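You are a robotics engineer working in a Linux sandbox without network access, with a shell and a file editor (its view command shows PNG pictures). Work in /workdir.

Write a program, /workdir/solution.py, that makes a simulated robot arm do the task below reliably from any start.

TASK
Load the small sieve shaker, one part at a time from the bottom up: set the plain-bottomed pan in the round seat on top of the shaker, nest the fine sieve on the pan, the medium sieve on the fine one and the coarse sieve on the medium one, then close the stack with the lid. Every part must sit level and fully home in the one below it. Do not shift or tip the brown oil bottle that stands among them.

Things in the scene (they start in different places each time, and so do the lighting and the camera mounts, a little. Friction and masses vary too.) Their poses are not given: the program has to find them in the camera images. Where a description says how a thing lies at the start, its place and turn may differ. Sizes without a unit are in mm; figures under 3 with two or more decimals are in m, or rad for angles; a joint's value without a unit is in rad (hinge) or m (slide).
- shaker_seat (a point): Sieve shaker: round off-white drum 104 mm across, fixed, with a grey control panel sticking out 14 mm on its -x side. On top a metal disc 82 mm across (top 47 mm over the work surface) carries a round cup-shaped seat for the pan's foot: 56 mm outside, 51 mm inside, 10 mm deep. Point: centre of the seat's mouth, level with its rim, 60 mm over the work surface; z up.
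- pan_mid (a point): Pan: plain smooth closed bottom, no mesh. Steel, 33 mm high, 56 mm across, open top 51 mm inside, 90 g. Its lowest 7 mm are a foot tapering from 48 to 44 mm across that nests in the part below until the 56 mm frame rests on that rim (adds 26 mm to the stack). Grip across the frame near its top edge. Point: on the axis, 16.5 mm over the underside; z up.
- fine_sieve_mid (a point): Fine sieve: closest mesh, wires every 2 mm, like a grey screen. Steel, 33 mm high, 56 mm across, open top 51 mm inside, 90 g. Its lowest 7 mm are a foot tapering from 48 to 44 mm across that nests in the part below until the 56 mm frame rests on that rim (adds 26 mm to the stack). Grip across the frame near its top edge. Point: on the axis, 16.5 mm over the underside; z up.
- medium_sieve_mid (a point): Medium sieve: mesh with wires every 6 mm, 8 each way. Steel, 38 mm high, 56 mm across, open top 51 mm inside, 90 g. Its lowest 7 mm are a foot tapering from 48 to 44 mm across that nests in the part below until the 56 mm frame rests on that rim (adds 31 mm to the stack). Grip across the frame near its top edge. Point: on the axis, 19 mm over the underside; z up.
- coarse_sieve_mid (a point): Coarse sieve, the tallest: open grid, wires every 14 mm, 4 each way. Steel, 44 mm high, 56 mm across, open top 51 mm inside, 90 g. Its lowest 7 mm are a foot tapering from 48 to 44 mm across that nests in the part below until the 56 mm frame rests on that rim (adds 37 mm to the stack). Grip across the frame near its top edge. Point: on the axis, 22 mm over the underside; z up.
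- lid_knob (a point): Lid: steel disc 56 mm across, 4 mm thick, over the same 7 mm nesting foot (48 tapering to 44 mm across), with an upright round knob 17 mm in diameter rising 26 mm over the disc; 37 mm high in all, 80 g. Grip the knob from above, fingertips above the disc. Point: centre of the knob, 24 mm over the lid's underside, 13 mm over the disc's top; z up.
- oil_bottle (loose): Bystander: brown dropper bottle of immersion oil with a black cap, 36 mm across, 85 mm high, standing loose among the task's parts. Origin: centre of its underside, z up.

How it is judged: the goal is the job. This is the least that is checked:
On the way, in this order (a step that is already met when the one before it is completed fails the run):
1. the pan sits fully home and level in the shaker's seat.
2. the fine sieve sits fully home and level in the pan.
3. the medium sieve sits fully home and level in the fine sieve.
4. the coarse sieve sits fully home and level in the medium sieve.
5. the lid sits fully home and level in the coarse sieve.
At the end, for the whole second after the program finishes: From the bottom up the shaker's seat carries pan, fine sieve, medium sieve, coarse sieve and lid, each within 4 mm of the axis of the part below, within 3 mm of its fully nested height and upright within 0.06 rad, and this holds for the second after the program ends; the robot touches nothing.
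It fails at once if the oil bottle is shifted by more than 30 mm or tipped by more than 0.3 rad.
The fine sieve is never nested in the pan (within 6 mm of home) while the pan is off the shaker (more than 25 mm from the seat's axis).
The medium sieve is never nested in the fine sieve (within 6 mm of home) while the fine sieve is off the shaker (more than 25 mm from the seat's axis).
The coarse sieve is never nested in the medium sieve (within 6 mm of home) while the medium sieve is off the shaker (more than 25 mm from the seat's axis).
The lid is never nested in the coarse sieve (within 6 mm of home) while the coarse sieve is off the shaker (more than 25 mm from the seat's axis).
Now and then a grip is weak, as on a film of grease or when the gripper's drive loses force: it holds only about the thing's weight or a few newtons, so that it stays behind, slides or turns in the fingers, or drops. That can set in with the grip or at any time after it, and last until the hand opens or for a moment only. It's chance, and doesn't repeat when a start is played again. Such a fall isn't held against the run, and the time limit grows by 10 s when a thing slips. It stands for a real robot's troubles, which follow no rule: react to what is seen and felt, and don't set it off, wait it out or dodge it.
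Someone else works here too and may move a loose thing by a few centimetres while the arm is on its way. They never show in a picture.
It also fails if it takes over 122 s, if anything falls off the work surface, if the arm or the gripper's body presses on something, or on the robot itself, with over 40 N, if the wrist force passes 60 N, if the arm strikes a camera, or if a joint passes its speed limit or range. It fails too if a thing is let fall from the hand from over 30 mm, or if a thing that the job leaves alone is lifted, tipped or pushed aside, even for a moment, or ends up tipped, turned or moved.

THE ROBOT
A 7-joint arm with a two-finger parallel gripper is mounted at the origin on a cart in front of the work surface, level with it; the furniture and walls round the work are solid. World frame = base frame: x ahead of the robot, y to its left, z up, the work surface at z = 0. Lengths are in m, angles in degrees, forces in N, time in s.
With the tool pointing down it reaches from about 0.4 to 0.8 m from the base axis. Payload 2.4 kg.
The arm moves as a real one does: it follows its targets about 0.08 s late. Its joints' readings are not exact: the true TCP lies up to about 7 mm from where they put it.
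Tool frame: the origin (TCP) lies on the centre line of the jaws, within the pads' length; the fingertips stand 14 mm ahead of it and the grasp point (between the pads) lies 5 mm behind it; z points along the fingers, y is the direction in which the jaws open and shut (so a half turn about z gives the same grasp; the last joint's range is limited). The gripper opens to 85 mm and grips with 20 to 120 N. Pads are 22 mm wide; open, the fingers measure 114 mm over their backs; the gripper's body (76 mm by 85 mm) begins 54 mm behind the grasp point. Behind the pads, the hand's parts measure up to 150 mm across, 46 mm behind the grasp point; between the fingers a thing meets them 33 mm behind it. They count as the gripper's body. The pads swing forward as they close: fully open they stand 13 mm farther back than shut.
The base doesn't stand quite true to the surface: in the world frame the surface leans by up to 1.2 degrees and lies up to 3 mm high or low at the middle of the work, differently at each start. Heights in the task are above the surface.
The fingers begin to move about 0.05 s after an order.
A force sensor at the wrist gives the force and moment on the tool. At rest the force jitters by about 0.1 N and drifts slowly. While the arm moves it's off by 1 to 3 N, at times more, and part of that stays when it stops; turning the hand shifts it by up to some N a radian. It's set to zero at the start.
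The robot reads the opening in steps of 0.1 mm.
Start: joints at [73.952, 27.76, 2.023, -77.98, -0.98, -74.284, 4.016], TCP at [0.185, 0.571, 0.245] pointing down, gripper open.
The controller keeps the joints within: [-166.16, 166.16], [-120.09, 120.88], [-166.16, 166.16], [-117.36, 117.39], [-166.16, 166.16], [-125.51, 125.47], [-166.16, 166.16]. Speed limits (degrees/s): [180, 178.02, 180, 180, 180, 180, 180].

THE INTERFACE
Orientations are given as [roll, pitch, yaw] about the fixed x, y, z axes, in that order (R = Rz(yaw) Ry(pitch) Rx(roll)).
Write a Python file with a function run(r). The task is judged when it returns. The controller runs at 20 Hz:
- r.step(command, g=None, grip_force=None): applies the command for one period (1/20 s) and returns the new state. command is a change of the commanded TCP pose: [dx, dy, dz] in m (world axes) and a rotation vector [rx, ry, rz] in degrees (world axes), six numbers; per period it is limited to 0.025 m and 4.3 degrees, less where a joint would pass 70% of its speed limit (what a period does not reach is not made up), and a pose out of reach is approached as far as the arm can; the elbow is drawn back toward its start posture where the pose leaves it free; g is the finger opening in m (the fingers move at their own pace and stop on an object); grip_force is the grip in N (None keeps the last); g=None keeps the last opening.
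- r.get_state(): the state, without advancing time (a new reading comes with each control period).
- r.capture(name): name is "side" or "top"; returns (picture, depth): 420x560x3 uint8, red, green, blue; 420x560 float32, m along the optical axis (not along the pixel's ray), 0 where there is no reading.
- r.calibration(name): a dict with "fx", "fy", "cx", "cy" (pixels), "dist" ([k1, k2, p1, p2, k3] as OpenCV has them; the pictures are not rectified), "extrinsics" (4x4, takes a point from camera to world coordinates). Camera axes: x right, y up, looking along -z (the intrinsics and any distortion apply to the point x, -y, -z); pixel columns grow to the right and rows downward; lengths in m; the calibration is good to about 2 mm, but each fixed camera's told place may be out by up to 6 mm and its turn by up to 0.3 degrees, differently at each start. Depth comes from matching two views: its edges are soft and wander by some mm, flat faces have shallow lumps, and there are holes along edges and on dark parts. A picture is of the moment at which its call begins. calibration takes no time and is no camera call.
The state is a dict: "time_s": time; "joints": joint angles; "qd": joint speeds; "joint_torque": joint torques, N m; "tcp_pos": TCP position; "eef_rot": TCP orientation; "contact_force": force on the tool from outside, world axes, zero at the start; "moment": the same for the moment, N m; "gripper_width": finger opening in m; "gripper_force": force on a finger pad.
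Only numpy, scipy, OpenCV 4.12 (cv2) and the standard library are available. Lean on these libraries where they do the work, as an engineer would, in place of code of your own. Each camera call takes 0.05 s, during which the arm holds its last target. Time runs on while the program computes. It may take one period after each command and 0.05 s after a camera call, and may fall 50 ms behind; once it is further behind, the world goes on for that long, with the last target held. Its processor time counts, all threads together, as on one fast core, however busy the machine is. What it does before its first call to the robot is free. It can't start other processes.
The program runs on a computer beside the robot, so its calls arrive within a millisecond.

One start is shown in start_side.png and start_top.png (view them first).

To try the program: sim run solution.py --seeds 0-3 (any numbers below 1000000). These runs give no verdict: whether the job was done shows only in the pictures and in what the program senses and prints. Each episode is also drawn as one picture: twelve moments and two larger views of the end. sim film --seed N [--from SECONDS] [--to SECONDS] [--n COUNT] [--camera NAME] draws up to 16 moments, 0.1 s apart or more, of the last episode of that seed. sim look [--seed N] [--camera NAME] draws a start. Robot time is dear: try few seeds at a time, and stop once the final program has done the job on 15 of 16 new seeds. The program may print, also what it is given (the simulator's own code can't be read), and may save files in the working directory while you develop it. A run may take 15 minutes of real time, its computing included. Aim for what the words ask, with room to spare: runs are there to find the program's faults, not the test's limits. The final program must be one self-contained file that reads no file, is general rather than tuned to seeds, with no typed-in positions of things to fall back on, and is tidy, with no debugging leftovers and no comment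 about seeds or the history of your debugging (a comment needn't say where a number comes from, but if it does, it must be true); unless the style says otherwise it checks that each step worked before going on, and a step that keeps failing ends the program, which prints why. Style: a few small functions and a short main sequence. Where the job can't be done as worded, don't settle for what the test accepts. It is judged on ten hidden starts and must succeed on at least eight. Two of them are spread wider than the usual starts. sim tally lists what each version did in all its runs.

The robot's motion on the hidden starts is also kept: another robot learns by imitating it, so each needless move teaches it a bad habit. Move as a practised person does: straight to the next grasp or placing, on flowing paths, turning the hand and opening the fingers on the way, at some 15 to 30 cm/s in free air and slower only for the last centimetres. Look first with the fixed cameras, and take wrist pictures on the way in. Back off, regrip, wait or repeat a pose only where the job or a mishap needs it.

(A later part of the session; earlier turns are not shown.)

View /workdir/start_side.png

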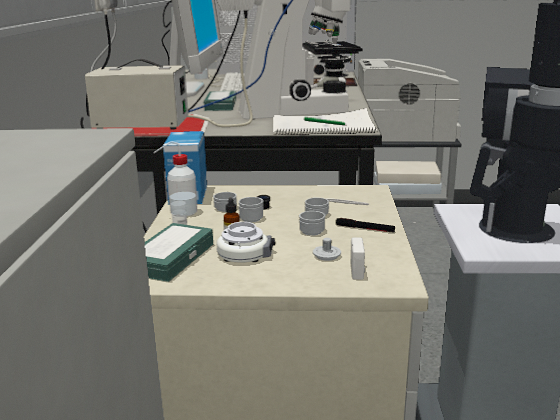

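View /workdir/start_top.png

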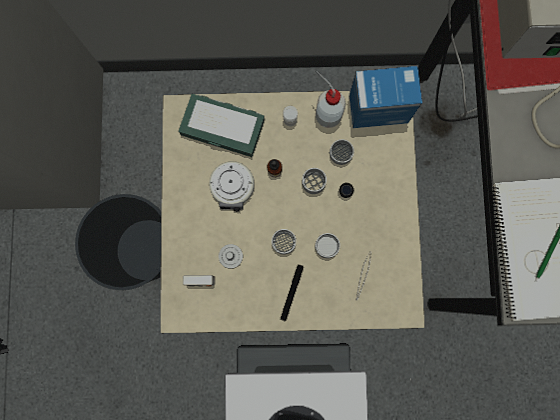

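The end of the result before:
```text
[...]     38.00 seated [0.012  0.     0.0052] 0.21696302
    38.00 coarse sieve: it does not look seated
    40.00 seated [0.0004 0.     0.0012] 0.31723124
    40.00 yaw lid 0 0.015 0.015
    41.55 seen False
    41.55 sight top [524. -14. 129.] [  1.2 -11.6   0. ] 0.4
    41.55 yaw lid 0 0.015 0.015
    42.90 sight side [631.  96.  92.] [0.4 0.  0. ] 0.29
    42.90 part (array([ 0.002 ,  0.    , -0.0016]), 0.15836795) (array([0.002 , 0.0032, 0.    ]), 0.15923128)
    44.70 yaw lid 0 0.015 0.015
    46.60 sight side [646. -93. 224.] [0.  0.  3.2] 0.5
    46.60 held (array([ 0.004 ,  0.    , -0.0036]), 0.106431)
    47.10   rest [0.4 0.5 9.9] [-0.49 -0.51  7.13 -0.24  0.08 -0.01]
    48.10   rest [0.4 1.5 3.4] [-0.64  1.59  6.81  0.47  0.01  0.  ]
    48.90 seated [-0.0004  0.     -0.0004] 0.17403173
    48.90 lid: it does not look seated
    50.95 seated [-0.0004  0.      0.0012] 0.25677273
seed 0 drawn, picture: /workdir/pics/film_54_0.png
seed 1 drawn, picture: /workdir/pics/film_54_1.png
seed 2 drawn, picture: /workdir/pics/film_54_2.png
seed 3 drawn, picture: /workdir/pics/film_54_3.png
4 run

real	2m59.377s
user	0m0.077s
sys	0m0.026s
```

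```bash
cd /workdir; cat > z.py <<'E'
import pickle,sys,numpy as np,cv2
from solution import Camera
ims=[]
for spec in sys.argv[1:]:
    sd,*ts=spec.split(',');d=pickle.load(open(f'data/r{sd}.pkl','rb'))
    class R: calibration=staticmethod(lambda n:d[n+'_cal'])
    cam=Camera(R,'side')
    for t in ts:
        k,a,s=min((e for e in d['log'] if e[0]=='side'),key=lambda e:abs(e[2]['time_s']-float(t)))
        c=cam.project(s['tcp_pos']-[0,0,.03]);im=cv2.resize(cv2.getRectSubPix(a[0],(95,95),tuple(map(float,c.round()))),(380,380),interpolation=cv2.INTER_CUBIC)[...,::-1].copy()
        cv2.putText(im,sd+' %.2f'%s['time_s'],(5,20),0,.7,(0,0,255),2);ims.append(im)
ims+=[ims[0]*0]*(-len(ims)%5)
cv2.imwrite('a.png',np.vstack([np.hstack(ims[i:i+5]) for i in range(0,len(ims),5)]))
E
python3 z.py 0,3.5,7.15,9.05,10.15,16.35,19.55,28.75,31.65 1,6.6,22.2,34.2,43,44.75 2,3.9,8.3 3,7.65,11.05,35.35,38,46.6; python3 tr.py 0 3.5 5.8
```

View /workdir/a.png

```text
3.55 [421.2 -28.4  81. ] 0 [ 1.2 -1.5 -0.2] [-0.05 -0.04 -0.01] 85 85.0 0.0
3.60 [421.6 -27.6  78.2] 0 [ 1.  -1.2  0.1] [-0.05 -0.04 -0.02] 85 85.0 0.0
3.65 [422.  -26.9  74.2] 0 [ 1.1 -1.3  0.1] [-0.05 -0.04 -0.01] 85 85.0 0.0
3.70 [421.9 -26.3  69.3] 0 [ 1.3 -1.5  0.2] [-0.05 -0.05 -0.01] 85 85.0 0.0
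3.75 [421.6 -25.9  64.3] 0 [ 1.2 -1.2 -0.2] [-0.06 -0.04 -0.04] 85 85.0 0.0
3.80 [421.5 -25.7  59.5] 0 [ 1.4 -1.5  0.2] [-0.05 -0.04 -0.01] 85 85.0 0.0
3.85 [421.4 -25.5  54.9] 0 [ 1.6 -1.4 -0.1] [-0.03 -0.06 -0.02] 85 85.0 0.0
3.90 [421.4 -25.3  50.8] 0 [ 1.4 -1.5 -0.7] [-0.03 -0.03 -0.02] 85 85.0 0.0
3.95 [421.4 -25.2  47.4] 0 [ 1.2 -1.  -0.5] [-0.06 -0.06 -0.  ] 85 85.0 0.0
4.00 [421.4 -25.2  44.9] 0 [ 0.9 -1.  -0.4] [-0.04 -0.03 -0.01] 85 85.0 0.0
4.00 side
4.05 top
4.15 [421.6 -25.3  42.6] 0 [ 1.2 -1.1 -0. ] [-0.05 -0.05 -0.03] 85 85.0 0.0
4.20 [422.  -25.3  42.5] 0 [ 1.4 -1.3  0.2] [-0.06 -0.05 -0.01] 85 85.0 0.0
4.25 [422.2 -25.3  42.2] 0 [ 1.4 -1.3  0.2] [-0.04 -0.04 -0.03] 85 85.0 0.0
4.30 [422.2 -25.2  41.7] 0 [ 1.4 -1.3  0.2] [-0.04 -0.05 -0.01] 85 85.0 0.0
4.35 [422.2 -25.1  40.8] 0 [ 1.3 -1.5 -0.1] [-0.06 -0.03  0.01] 85 85.0 0.0
4.40 [422.1 -25.1  39.7] 0 [ 1.  -1.2  0.1] [-0.04 -0.02 -0.02] 85 85.0 0.0
4.45 [422.1 -25.1  38.4] 0 [ 1.5 -1.1 -0.1] [-0.04 -0.04 -0.02] 85 85.0 0.0
4.50 [422.  -25.1  37. ] 0 [ 1.4 -1.3 -0. ] [-0.05 -0.05 -0.01] 85 85.0 0.0
4.55 [421.9 -25.1  35.5] 0 [ 1.5 -1.  -0.1] [-0.04 -0.05 -0.02] 85 85.0 0.0
4.60 [421.8 -25.1  34.1] 0 [ 1.4 -1.1  0. ] [-0.02 -0.04 -0.02] 85 85.0 0.0
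4.65 [421.8 -25.1  32.7] 0 [ 1.4 -1.3 -0.1] [-0.05 -0.04 -0.  ] 85 85.0 0.0
4.70 [421.8 -25.1  31.4] 0 [ 1.2 -1.4  0.1] [-0.05 -0.04 -0.01] 85 85.0 0.0
4.75 [421.8 -25.1  30. ] 0 [ 1.2 -1.6  0.2] [-0.04 -0.06 -0.01] 85 85.0 0.0
4.80 [421.8 -25.1  28.7] 0 [ 1.2 -1.3 -0.2] [-0.05 -0.04 -0.  ] 85 85.0 0.0
4.85 [421.8 -25.1  27.4] 0 [ 1.4 -1.5 -0.1] [-0.05 -0.04 -0.01] 85 85.0 0.0
4.90 [421.8 -25.1  26.1] 0 [ 1.4 -1.4  0. ] [-0.04 -0.04 -0.01] 85 85.0 0.0
4.95 [421.7 -25.   24.9] 0 [ 1.4 -1.1 -0.1] [-0.03 -0.05 -0.01] 85 85.0 0.0
5.00 [421.7 -25.   23.8] 0 [ 1.4 -1.4 -0.1] [-0.04 -0.05 -0.03] 0 85.0 0.0
5.05 [421.7 -25.   23.1] 0 [ 1.2 -1.3 -0. ] [-0.04 -0.03 -0.02] 0 79.5 0.0
5.10 [421.7 -25.   22.6] 0 [ 1.1 -1.3 -0.2] [-0.06 -0.03 -0.03] 0 72.8 0.0
5.15 [421.7 -25.   22.3] 0 [ 1.1 -1.4 -0.2] [-0.06 -0.05 -0.03] 0 65.8 0.0
5.20 [421.7 -25.   22.2] 0 [1.4 0.6 3.1] [ 0.57 -0.1  -0.01] 0 58.6 1.7
5.25 [422.  -25.   22.4] 0 [ 1.5 -1.6 21.9] [ 0.06 -0.19 -0.02] 0 54.5 41.4
5.30 [422.  -25.   22.5] 0 [ 0.9 -1.6 17.5] [-0.03  0.01 -0.03] 0 54.5 41.0
5.35 [422.  -25.   22.5] 0 [ 1.2 -2.1 14.2] [-0.17 -0.01 -0.02] 0 54.5 40.7
5.40 [421.7 -24.8  22.8] 0 [ 1.2 -1.1 -2.1] [-0.05 -0.07 -0.01] 0 54.5 42.3
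5.45 [420.3 -24.3  24.7] 0 [ 1.  -1.1 -1.9] [-0.03 -0.03 -0.01] 0 54.5 42.2
5.50 [419.2 -24.5  29.2] 0 [ 0.5 -1.5 -2.1] [-0.02 -0.01 -0.03] 0 54.5 42.3
5.55 [419.2 -25.   36.4] 0 [ 1.1 -1.1 -1. ] [-0.04 -0.04 -0.01] 0 54.5 42.3
5.60 [419.7 -25.3  45.7] 0 [ 1.2 -1.2 -1.4] [-0.06 -0.06 -0.03] 0 54.5 42.3
5.65 [420.2 -25.6  56.6] 0 [ 0.5 -0.8 -0.5] [-0.02 -0.02 -0.01] 0 54.5 42.3
5.70 [421.4 -26.5  67.8] 0 [ 0.9 -0.8  0.2] [ 0.01 -0.02 -0.03] 0 54.5 42.3
5.75 [423.8 -28.7  77.7] 0 [ 1.  -1.1  0.3] [-0.01 -0.02 -0.  ] 0 54.5 42.2
5.80 [427.3 -32.1  85.7] 0 [ 1.2 -0.6  0.2] [-0.    0.   -0.01] 0 54.5 42.2
```

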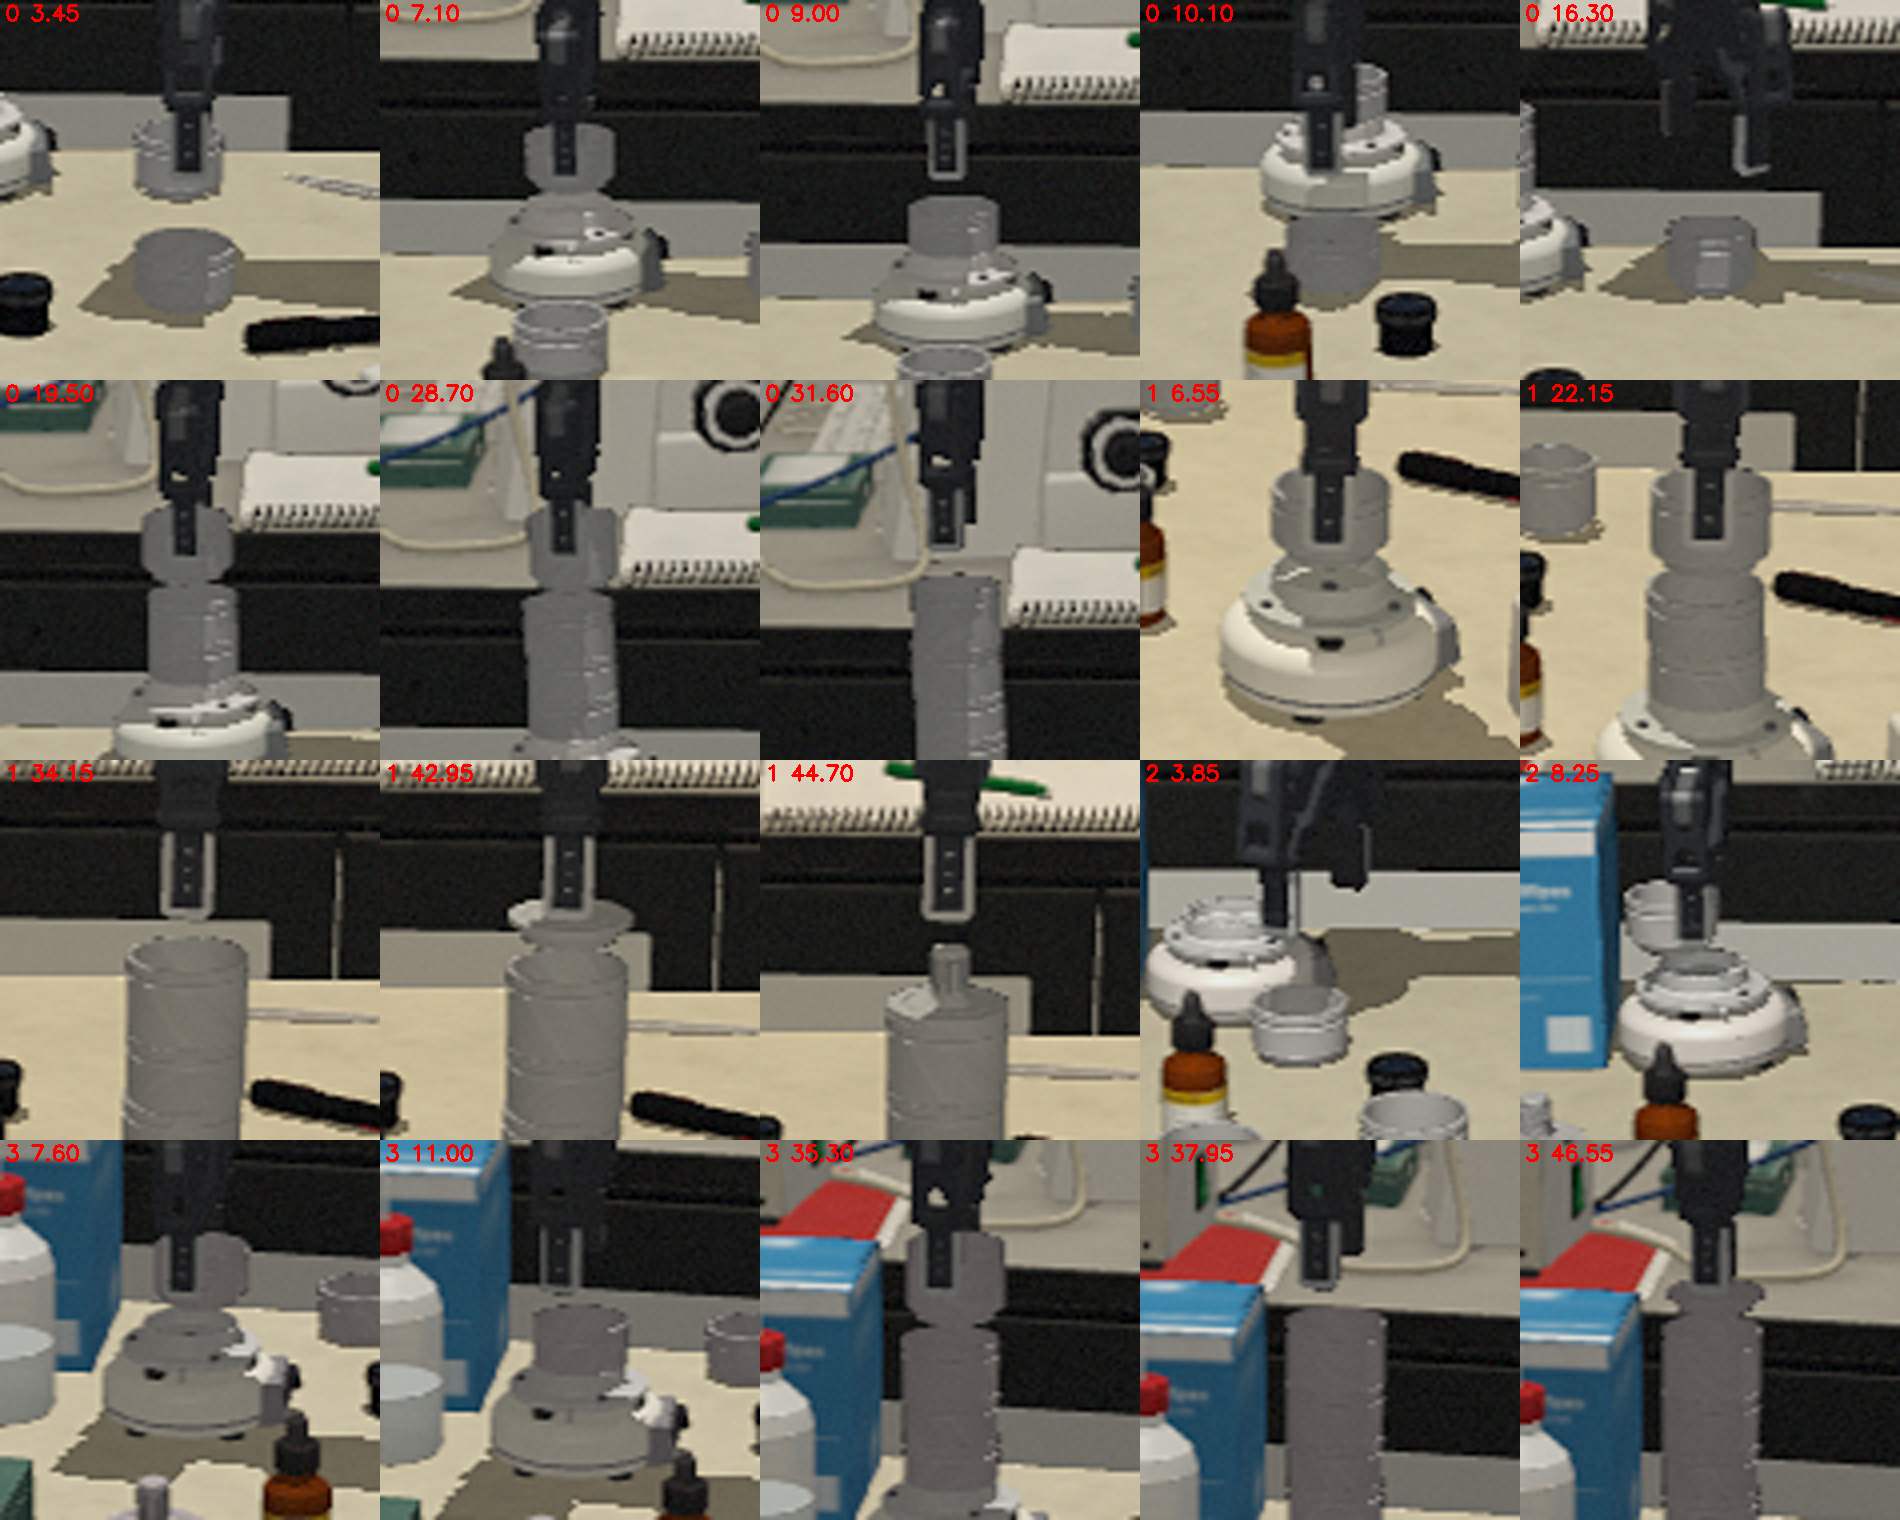

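```bash
cd /workdir; cp solution.py v1.py; python3 - <<'E'
s=open('solution.py').read()
def sub(a,b,new):
    global s
    i=s.index(a);j=s.index(b,i);s=s[:i]+new+s[j:]
sub("# Shapes are","OPEN, FING",'''WIDTH = dict.fromkeys(HEIGHT, 2 * RADIUS) | {"lid": .017}
RIM = HEIGHT | {"lid": .011, "shaker": SEAT}
# A shape is a list of convex round pieces, each given by circles of (radius, height).
SHAPE = {name: [[(.022, 0), (RADIUS, FOOT), (RADIUS, RIM[name])]] for name in HEIGHT}
SHAPE["lid"].append([(.0085, .011), (.0085, .037)])
COLLAR, NECK = [(.0375, .108), (.0375, .152)], [(.024, .172), (.024, .250)]  # of the wrist, over the TCP
''')
sub("    def outline","    def match",'''    def silhouette(self, piece, base):
        """Evenly spaced points round a convex piece, as this camera sees it."""
        points = np.vstack([self.arc(base + z * Z, radius) for radius, z in piece])
        hull = cv2.convexHull(self.project(points), clockwise=True, returnPoints=False).ravel()
        loop = points[np.r_[hull, hull[0]]]
        way = np.r_[0, np.linalg.norm(np.diff(loop, axis=0), axis=1).cumsum()]
        return interp1d(way, loop, axis=0)(np.linspace(0, way[-1], 60))

    def outline(self, name, base):
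        return [(self.silhouette(piece, base), edge) for piece in SHAPE[name]]

''')
sub("        base = self.top.at_height","    def to_world",'''        base = self.top.at_height(spot, RIM[name]) * [1, 1, 0]
        if name == "shaker":
            curves = [(self.top.arc(base + (SEAT - .010) * Z, .0035), dark_inside)]
        elif name == "lid":
            curves = self.top.outline(name, base)
        else:
            curves = [(self.top.arc(base + RIM[name] * Z, RADIUS - .00125), bright_line)]
        shift, score = self.top.match(curves, (X, Y), .006)
        return base + shift, score

''')
s=s.replace("self.centre(name, spot) for","self.centre(name, spot)[0] for").replace("SHAPE[name][0][2]","RIM[name]").replace("from scipy.linalg","from scipy.interpolate import interp1d\nfrom scipy.linalg")
s=s.replace("depth = self.depth[::2","depth = cv2.medianBlur(self.depth, 5)[::2")
open('solution.py','w').write(s)
E
cat > p7.py <<'E'
import solution as S,pickle,re,time
from solution import *
np.set_printoptions(precision=1,suppress=True,linewidth=200)
class R:
    def __init__(s,d):s.d=d;s.f={n:next(e[1] for e in d['log'] if e[0]==n) if 'log' in d else d[n][0] for n in('top','side')}
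    def calibration(s,n):return s.d[n+'_cal']
    def capture(s,n):return s.f[n]
def dist(c): return np.sqrt(abs(c+4*(c-(c@GREY)[...,None]))@GREY)
def e2(at,out,along):
    i=at(-.9*out);return dist(at(.9*out)-i)-dist(i-at(-2.7*out))
def e3(at,out,along):
    m=np.median(at(-2.5*out),axis=1,keepdims=True);return np.minimum(dist(at(.8*out)-m),.6)-np.minimum(dist(at(-.8*out)-m),.6)
e1=edge
def e4(at,out,along):
    return np.minimum(dist(at(.7*out)-at(-.7*out)),.6)-np.minimum(dist(at(.7*along)-at(-.7*along)),.6)
def e5(*a): return (e1(*a)+e3(*a))/2
if __name__=='__main__':
  T=re.split(r'seed \d+: ',open('run_0-3.log').read())[1:];O={k:[] for k in('part','held','seated','wrist')};ims=[]
  for sd in range(4):
    d=pickle.load(open(f'data/r{sd}.pkl','rb'));r=R(d);S.edge=e1;sc=Scene(r);names=iter(HEIGHT);home=sc.stack_top-FOOT*Z;n=None
    im=np.zeros((700,700,3),np.uint8)
    for p in sc.obstacles('x'): cv2.circle(im,(int(350-p[1]*1000),int(900-p[0]*1000)),1,(255,int(p[2]*2000),0),-1)
    ims.append(im)
    for l in T[sd].split('\n'):
        w=l.split()
        if 'sight side' in l: tcp=np.array(re.search(r'\[(.*?)\]',l)[1].split(),float)/1000
        if len(w)<2 or w[1] not in O: continue
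        r.f['side']=min((e for e in d['log'] if e[0]=='side'),key=lambda e:abs(e[2]['time_s']+.05-float(w[0])))[1];sc.side.shoot();c=sc.side
        if w[1]=='part':
            if n: home=home+(HEIGHT[n]-FOOT)*Z
            n=next(names)
        if w[1]!='seated':
            m,q=c.match([(c.silhouette(COLLAR,tcp),dark_inside),(c.silhouette(NECK,tcp),dark_inside),(c.arc(tcp+.152*Z,.0225,.5)[::-1],dark_inside)],(X,Z),.024);O['wrist'].append(f'{sd} {w[0]} {m*1000} {q:.2f}')
        o=f'{sd} {w[0]:>6} {n[:4]:4}'
        for S.edge in e1,e2,e3,e4,e5:
            p,ax,re_={'part':(sc.where[n],(X,Y),.06),'held':(tcp-(HEIGHT[n]-.005)*Z,(X,Z),.02),'seated':(home,(X,Z),.012)}[w[1]]
            m,q=c.match(c.outline(n,p),ax,re_);m=np.array(ax)@m*1000;o+=' | %5.1f %5.1f %.2f'%(*m,q)
        O[w[1]].append(o)
  for k in O: print(k,*O[k],sep='\n')
  cv2.imwrite('a.png',np.vstack([np.hstack(ims[:2]),np.hstack(ims[2:])]))
E
mkdir -p old; cp data/r[0-3].pkl old; python3 p7.py
```

View /workdir/a.png

```text
part
0   3.50 pan  |   2.0  -1.6 0.37 |   1.6  -0.4 0.41 |   1.6  -0.8 0.37 |   2.0  -2.0 0.34 |   1.6  -0.8 0.37
0  10.15 fine |   0.4   1.2 0.25 |   1.2  -0.4 0.34 |   0.8   0.4 0.30 |   0.4   1.2 0.23 |   0.8   0.4 0.27
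0  16.35 medi |   1.6  -1.2 0.28 | -38.0 -50.0 0.34 |   2.0  -0.4 0.30 |   1.6  -1.2 0.27 |   2.0  -0.4 0.29
0  24.25 coar |   0.0  -2.8 0.37 |   0.4  -2.8 0.38 |   0.4  -2.4 0.35 |   0.0  -1.6 0.34 |   0.4  -2.4 0.36
1   3.15 pan  |  -0.4   0.4 0.34 |  -0.8   1.2 0.32 |  -1.6   1.6 0.26 |   0.0   0.0 0.34 |  -0.8   0.8 0.29
1  10.95 fine |   0.4  -2.0 0.25 |   0.0   1.2 0.28 |   0.0   0.8 0.23 |   0.4  -2.0 0.24 |   0.4   0.0 0.24
1  18.75 medi |  -3.2 -48.4 0.26 |  -0.4   0.8 0.29 |  -2.4   3.6 0.18 |   0.4  -1.6 0.20 |  -1.2   2.0 0.19
1  28.05 coar |   0.8  -5.2 0.30 |  -0.4  -2.4 0.29 |  -0.4  -4.0 0.28 |   0.8  -5.2 0.29 |   0.0  -5.2 0.28
1  38.65 lid  |   0.8  -3.6 0.23 |  -0.4  -0.8 0.28 |  -0.4  -1.6 0.20 |   0.8  -3.6 0.22 |   0.0  -3.2 0.22
2   3.90 pan  |  17.2  -8.4 0.25 |  26.0  59.2 0.23 |  19.6 -17.6 0.20 |  17.2  -8.4 0.22 |  17.6 -10.4 0.22
3   3.35 pan  | -12.0  20.0 0.39 | -12.4  20.4 0.49 | -12.0  21.2 0.41 | -11.2  20.4 0.32 | -12.0  20.0 0.39
3  15.00 fine |   0.4  -8.8 0.26 |   0.8  -5.6 0.31 |   0.8  -3.2 0.23 |   0.4  -8.0 0.25 |   1.2  -7.6 0.24
3  23.45 medi |  -1.6  -8.4 0.28 |  -1.6  -5.2 0.40 |  -1.2  -4.8 0.30 |  -1.2  -8.8 0.23 |  -1.2  -7.2 0.28
3  31.85 coar |  -0.4  -4.0 0.44 |  -0.8  -3.2 0.46 |   0.0  -2.0 0.35 |  -0.4  -4.4 0.37 |  -0.4  -4.0 0.39
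3  42.90 lid  |   1.6  -0.8 0.28 |   1.2  -0.8 0.33 |   1.2  -0.8 0.21 |   1.6  -0.8 0.24 |   1.6  -0.8 0.24
held
0   7.15 pan  |   0.8  -0.4 0.42 |   0.8  -0.4 0.58 |   0.4  -0.4 0.26 |   2.0  -2.4 0.20 |   0.4  -0.4 0.34
0  13.30 fine |   0.4   1.2 0.36 |   0.8   0.4 0.50 |   0.4   0.4 0.21 |  -0.4   2.0 0.16 |   0.4   1.2 0.28
0  19.55 medi |   2.8   0.8 0.27 |   3.2  -0.0 0.40 |   2.8  -0.0 0.24 |   1.6   0.8 0.16 |   2.8   0.8 0.25
0  28.75 coar |  -0.8   3.6 0.16 |  -1.6   1.6 0.26 |  -1.2   2.0 0.24 |  -0.8   3.6 0.17 |  -1.2   2.4 0.19
1   6.60 pan  |   0.8  -3.2 0.23 | -19.2  -8.8 0.20 |   1.6  -3.6 0.17 |   0.8  -3.2 0.23 |   1.6  -3.2 0.19
1  14.85 fine |   3.2  -0.8 0.22 | -11.6   9.2 0.17 |   3.2  -1.2 0.15 |   3.2  -0.8 0.22 |   3.2  -0.8 0.19
1  22.20 medi |   1.6  -2.8 0.23 |   1.6  -2.8 0.21 |   2.0  -1.2 0.14 |   1.6  -2.8 0.21 |   1.6  -2.8 0.18
1  32.15 coar |   1.6  -0.8 0.25 |   2.0  -1.2 0.33 |   2.0  -1.2 0.18 |   2.0  -0.4 0.16 |   2.0  -1.2 0.21
1  43.00 lid  |  -0.4  -1.6 0.23 |  -0.0  -1.6 0.25 |   3.6  -2.0 0.09 |   3.2  -0.0 0.14 |   3.6  -2.0 0.14
2   8.30 pan  |  20.4   0.4 0.34 |  21.2  -0.8 0.34 |  20.4   0.8 0.18 |  20.8   0.8 0.20 |  20.4   0.8 0.26
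3   7.65 pan  |  -4.8   4.8 0.23 |  -4.8   4.0 0.33 |  -5.2   4.0 0.21 |  -4.8   5.6 0.14 |  -4.4   4.4 0.22
3  18.60 fine |  -0.8   3.6 0.32 |  -0.4   3.2 0.39 |  -1.2   3.2 0.18 |   1.2   3.6 0.18 |  -0.8   3.6 0.25
3  27.30 medi |  -0.0   5.6 0.42 |  -0.0   4.8 0.55 |   0.4   5.2 0.23 |  -0.0   6.0 0.19 |  -0.0   5.2 0.32
3  35.35 coar |  -2.0   4.8 0.33 |  -2.0   4.4 0.44 |  -2.8   4.4 0.23 |  -2.0   5.2 0.22 |  -2.0   4.4 0.28
3  46.60 lid  |   4.4   5.2 0.15 | -11.6  -0.0 0.13 |  -2.4   1.6 0.13 |   3.6   4.4 0.12 |   1.6   4.8 0.10
seated
0   9.05 pan  |   2.0  -0.8 0.41 |   1.2  -0.4 0.47 |   2.0  -1.6 0.25 |   0.8  -2.4 0.21 |   2.0  -0.8 0.33
0  15.20 fine |   0.4  -0.4 0.43 |   1.2  -0.4 0.55 |   1.6  -1.2 0.25 |  -0.0  -2.0 0.23 |   1.6  -0.4 0.33
0  21.40 medi |   3.2  -0.4 0.41 |   3.2  -0.8 0.51 |   4.0  -0.4 0.26 |   2.0  -1.2 0.24 |   3.2  -0.4 0.33
0  31.65 coar |   3.2  -1.6 0.20 |   2.4  -1.2 0.26 |   2.4  -0.4 0.23 |   3.6  -1.6 0.18 |   2.4  -1.2 0.21
0  33.30 coar |   3.2  -0.8 0.22 |   3.2  -1.6 0.26 |   3.6  -0.4 0.20 |   4.0  -0.8 0.19 |   3.6  -0.4 0.20
1   8.50 pan  |   1.2  -2.0 0.25 |   0.8  -2.4 0.20 |   0.8  -2.4 0.19 |   1.2  -2.0 0.24 |   1.2  -2.4 0.21
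1  16.90 fine |   3.6  -1.6 0.30 |   2.8  -2.0 0.30 |   2.8  -3.6 0.21 |   3.6  -1.6 0.26 |   3.2  -2.4 0.22
1  24.10 medi |   2.0  -2.4 0.26 |   2.0  -2.4 0.25 |   2.0  -3.2 0.19 |   2.0  -2.4 0.25 |   2.0  -2.4 0.22
1  25.15 medi |   2.0  -2.0 0.26 |   2.0  -3.2 0.22 |   2.0  -3.2 0.20 |   2.0  -2.0 0.26 |   2.0  -2.8 0.22
1  34.20 coar |   2.0  -4.0 0.19 |   1.6   6.0 0.23 |   1.2  -3.2 0.18 |   2.0  -4.0 0.19 |   1.6  -3.2 0.17
1  35.40 coar |   2.0   6.4 0.24 |   1.2   6.4 0.29 |   1.2  -3.2 0.16 |   1.6  -4.0 0.18 |   1.6  -3.2 0.17
1  44.75 lid  |   1.6  -1.6 0.16 |   1.2  -2.4 0.21 |   0.8   3.2 0.07 |   2.0  -4.0 0.11 |   1.6  -1.6 0.11
1  46.00 lid  |   1.6  -2.4 0.18 |   1.2  -2.4 0.23 |   1.2   2.8 0.11 |   1.6  -2.4 0.11 |   1.6  -2.0 0.14
2  12.50 pan  |  -0.8   8.8 0.18 |   0.4   8.8 0.21 |  10.4   4.8 0.13 |   1.6  10.0 0.10 |   8.0   4.8 0.13
2  14.50 pan  |  -0.0   8.0 0.15 |   7.6   4.0 0.17 |  10.4   4.4 0.11 |  -0.0  -4.0 0.09 |  -0.0   8.0 0.11
3  11.05 pan  |  -0.4   2.8 0.17 |  -0.8  12.8 0.21 |  -1.2   2.4 0.14 |  -0.4   3.6 0.16 |  -0.4   3.6 0.15
3  13.10 pan  |  -0.0  12.4 0.19 |  13.2  12.4 0.33 |  12.8  12.0 0.17 |   0.4 -10.8 0.19 |  12.8  11.6 0.18
3  21.40 fine |  -0.8   2.4 0.32 |  -0.8   2.0 0.42 |  -1.2   0.8 0.21 |  -1.6   0.8 0.19 |  -0.8   1.6 0.24
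3  30.00 medi |   1.2   2.8 0.39 |   1.6   2.4 0.54 |   1.6   1.2 0.26 |   1.2   1.2 0.21 |   1.2   2.0 0.32
3  38.00 coar |  12.0   5.2 0.31 |   0.8   2.8 0.40 |   0.4   3.2 0.23 |   1.2   2.8 0.21 |   0.4   2.8 0.28
3  40.00 coar |  12.0   4.8 0.31 |   0.8   4.0 0.38 |   1.2   3.6 0.21 |  -0.4   6.4 0.21 |   0.4   3.6 0.27
3  48.90 lid  |  -0.4   1.2 0.20 |   0.4   2.0 0.25 |  -1.6   1.6 0.16 |  -0.4   1.2 0.15 |  -0.4   1.6 0.17
3  50.95 lid  |  -0.4   4.0 0.19 |  -0.0 -11.2 0.18 |  -2.0 -12.0 0.11 |  -0.0   3.6 0.13 |  -0.4   4.0 0.15
wrist
0 3.50 [-1.6  0.   7.2] 0.38
0 7.15 [ 0.   0.  -0.4] 0.61
0 10.15 [0.  0.  0.4] 0.58
0 13.30 [-0.4  0.   0.8] 0.58
0 16.35 [0.  0.  0.4] 0.43
0 19.55 [-0.4  0.  -0.4] 0.60
0 24.25 [1.2 0.  1.2] 0.33
0 28.75 [0.4 0.  0.4] 0.58
1 3.15 [-4.   0.   7.2] 0.36
1 6.60 [-0.4  0.  -2.4] 0.27
1 10.95 [-2.8  0.  -1.2] 0.52
1 14.85 [ 0.8  0.  -0.4] 0.31
1 18.75 [-1.2  0.   0. ] 0.41
1 22.20 [ 0.8  0.  -0.4] 0.34
1 28.05 [-0.8  0.   0. ] 0.57
1 32.15 [ 1.2  0.  -1.2] 0.33
1 38.65 [0.4 0.  0. ] 0.55
1 43.00 [ 0.8  0.  -2. ] 0.34
2 3.90 [ 3.6  0.  12. ] 0.56
2 8.30 [ 1.6  0.  -0.8] 0.60
3 3.35 [-0.4  0.  14.8] 0.33
3 7.65 [-1.2  0.   4. ] 0.50
3 15.00 [-2.8  0.   2.8] 0.57
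3 18.60 [1.2 0.  2. ] 0.50
3 23.45 [-2.  0.  2.] 0.45
3 27.30 [1.2 0.  2. ] 0.48
3 31.85 [-0.4  0.   0.8] 0.45
3 35.35 [0.4 0.  1.2] 0.51
3 42.90 [0.4 0.  1.2] 0.46
3 46.60 [0.  0.  1.2] 0.49
```

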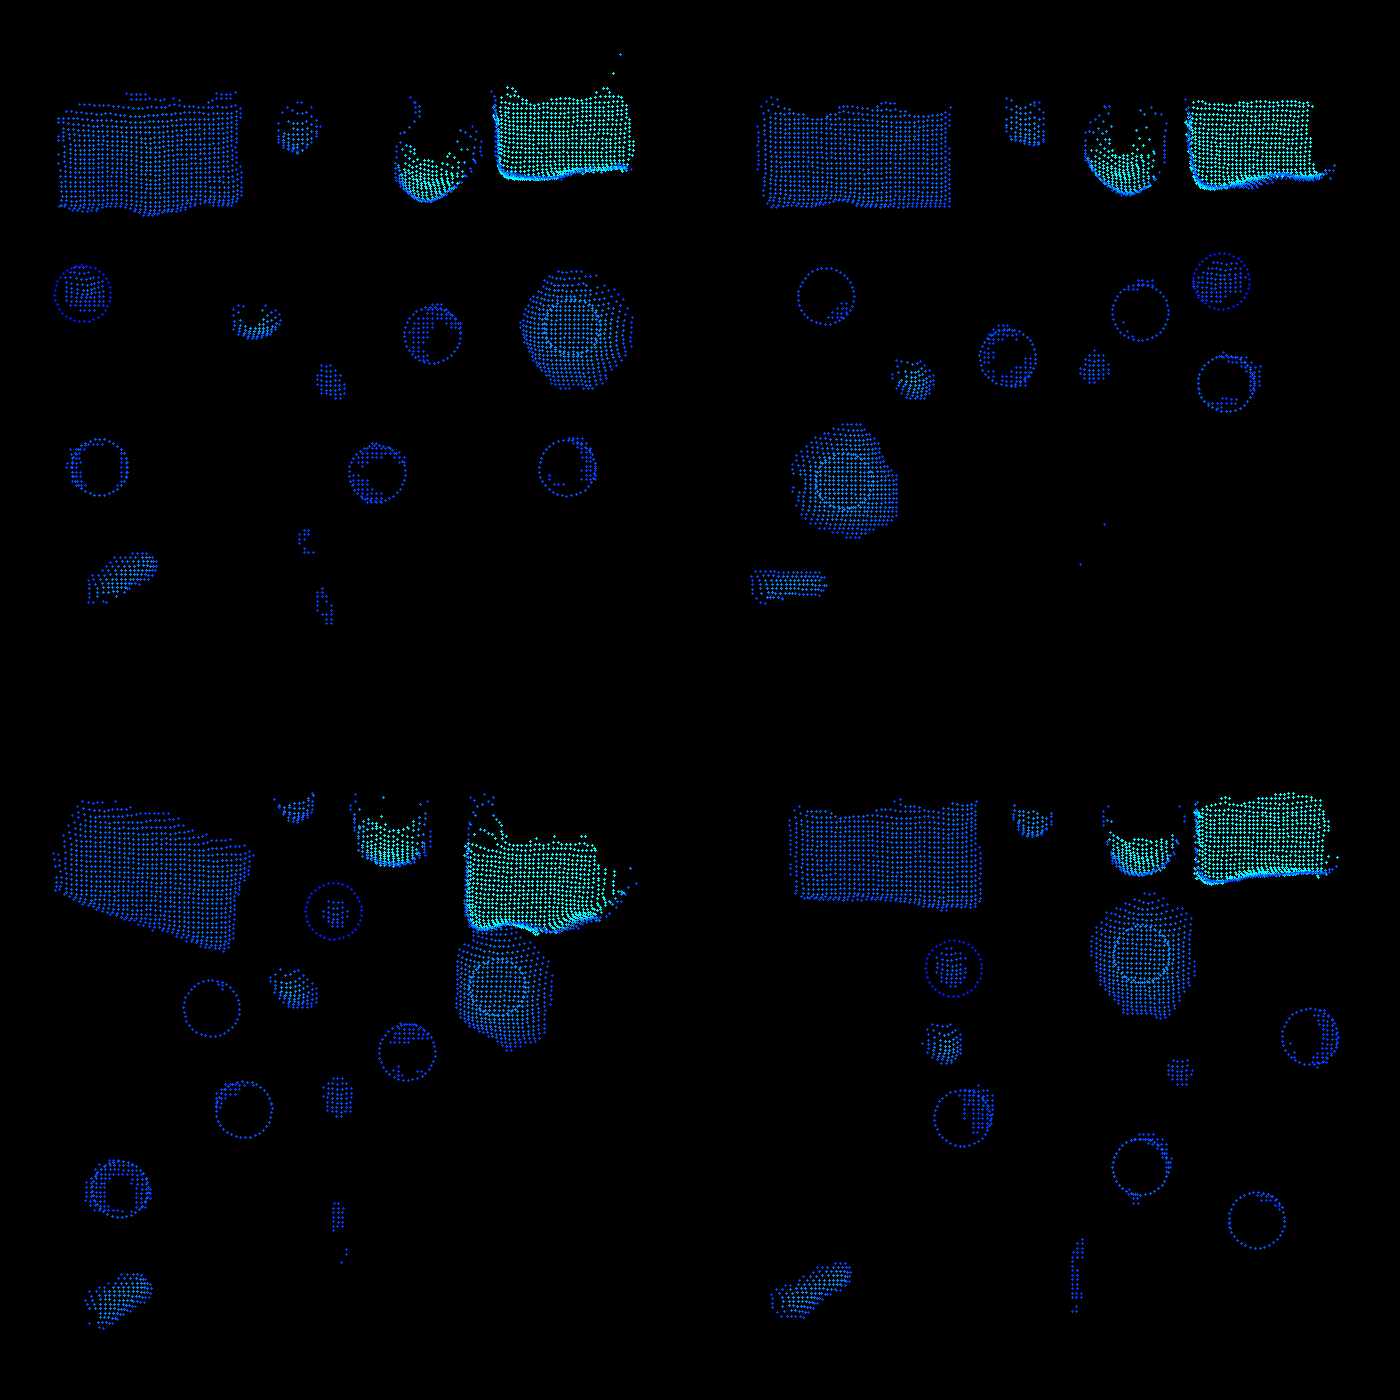

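```bash
cd /workdir; python3 - <<'E'
import pickle,numpy as np
A=np.array([[np.hypot(*s['tcp_pos'][:2]),s['tcp_pos'][2],*s['joints']] for i in range(4) for k,a,s in pickle.load(open(f'old/r{i}.pkl','rb'))['log']])
np.set_printoptions(precision=3,suppress=True)
print(A.min(0),A.max(0),A[A[:,0].argmin()],A[A[:,5].argmin()],A[A[:,5].argmax()],sep='\n')
F=lambda r,z:np.c_[r*r+z*z,z,1+0*z]
c=np.linalg.lstsq(F(A[:,0],A[:,1]),np.cos(np.radians(A[:,5])),rcond=None)[0]
for z in .03,.12,.2,.27: r=np.array([.36,.38,.4,.42,.44,.7,.75,.8,.82]);print(z,np.degrees(np.arccos((F(r,z+0*r)@c).clip(-1,1))))
from p7 import *
W=np.array([list(Scene(R(pickle.load(open(f'data/s{sd}.pkl','rb')))).where.values()) for sd in range(48)]);r=np.linalg.norm(W,axis=2)*1000;print(r.min(0),r.max(0),W.min((0,1))*1000,W.max((0,1))*1000)
E
```

```text
[   0.383    0.014  -24.171    6.162  -29.624 -116.992   -2.546  -76.31
  -54.638]
[  0.654   0.253  74.729  47.893   8.354 -69.117  23.648 -33.15   69.94 ]
[   0.383    0.186   44.33     8.412  -14.997 -114.394    3.261  -57.784
   27.659]
[   0.389    0.143   53.325   12.269  -11.073 -116.992    3.688  -51.627
   40.264]
[  0.65    0.249  -7.039  33.039   3.027 -69.117  -1.472 -76.31   -4.162]
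0.03 [124.565 121.929 119.23  116.468 113.64   68.32   56.092  40.598  32.487]
0.12 [121.731 119.174 116.546 113.847 111.075  65.744  53.183  36.803  27.759]
0.2 [116.987 114.539 112.01  109.399 106.704  61.12   47.824  29.208  16.851]
0.27 [111.307 108.959 106.52  103.988 101.362  55.013  40.374  15.576   0.   ]
Traceback (most recent call last):
  File "<stdin>", line 9, in <module>
  File "/workdir/p7.py", line 5, in __init__
    def __init__(s,d):s.d=d;s.f={n:next(e[1] for e in d['log'] if e[0]==n) if 'log' in d else d[n][0] for n in('top','side')}
                                   ~~~~^^^^^^^^^^^^^^^^^^^^^^^^^^^^^^^^^^^
  File "/workdir/p7.py", line 5, in <genexpr>
    def __init__(s,d):s.d=d;s.f={n:next(e[1] for e in d['log'] if e[0]==n) if 'log' in d else d[n][0] for n in('top','side')}
                                                                  ~^^^
KeyError: 0
```

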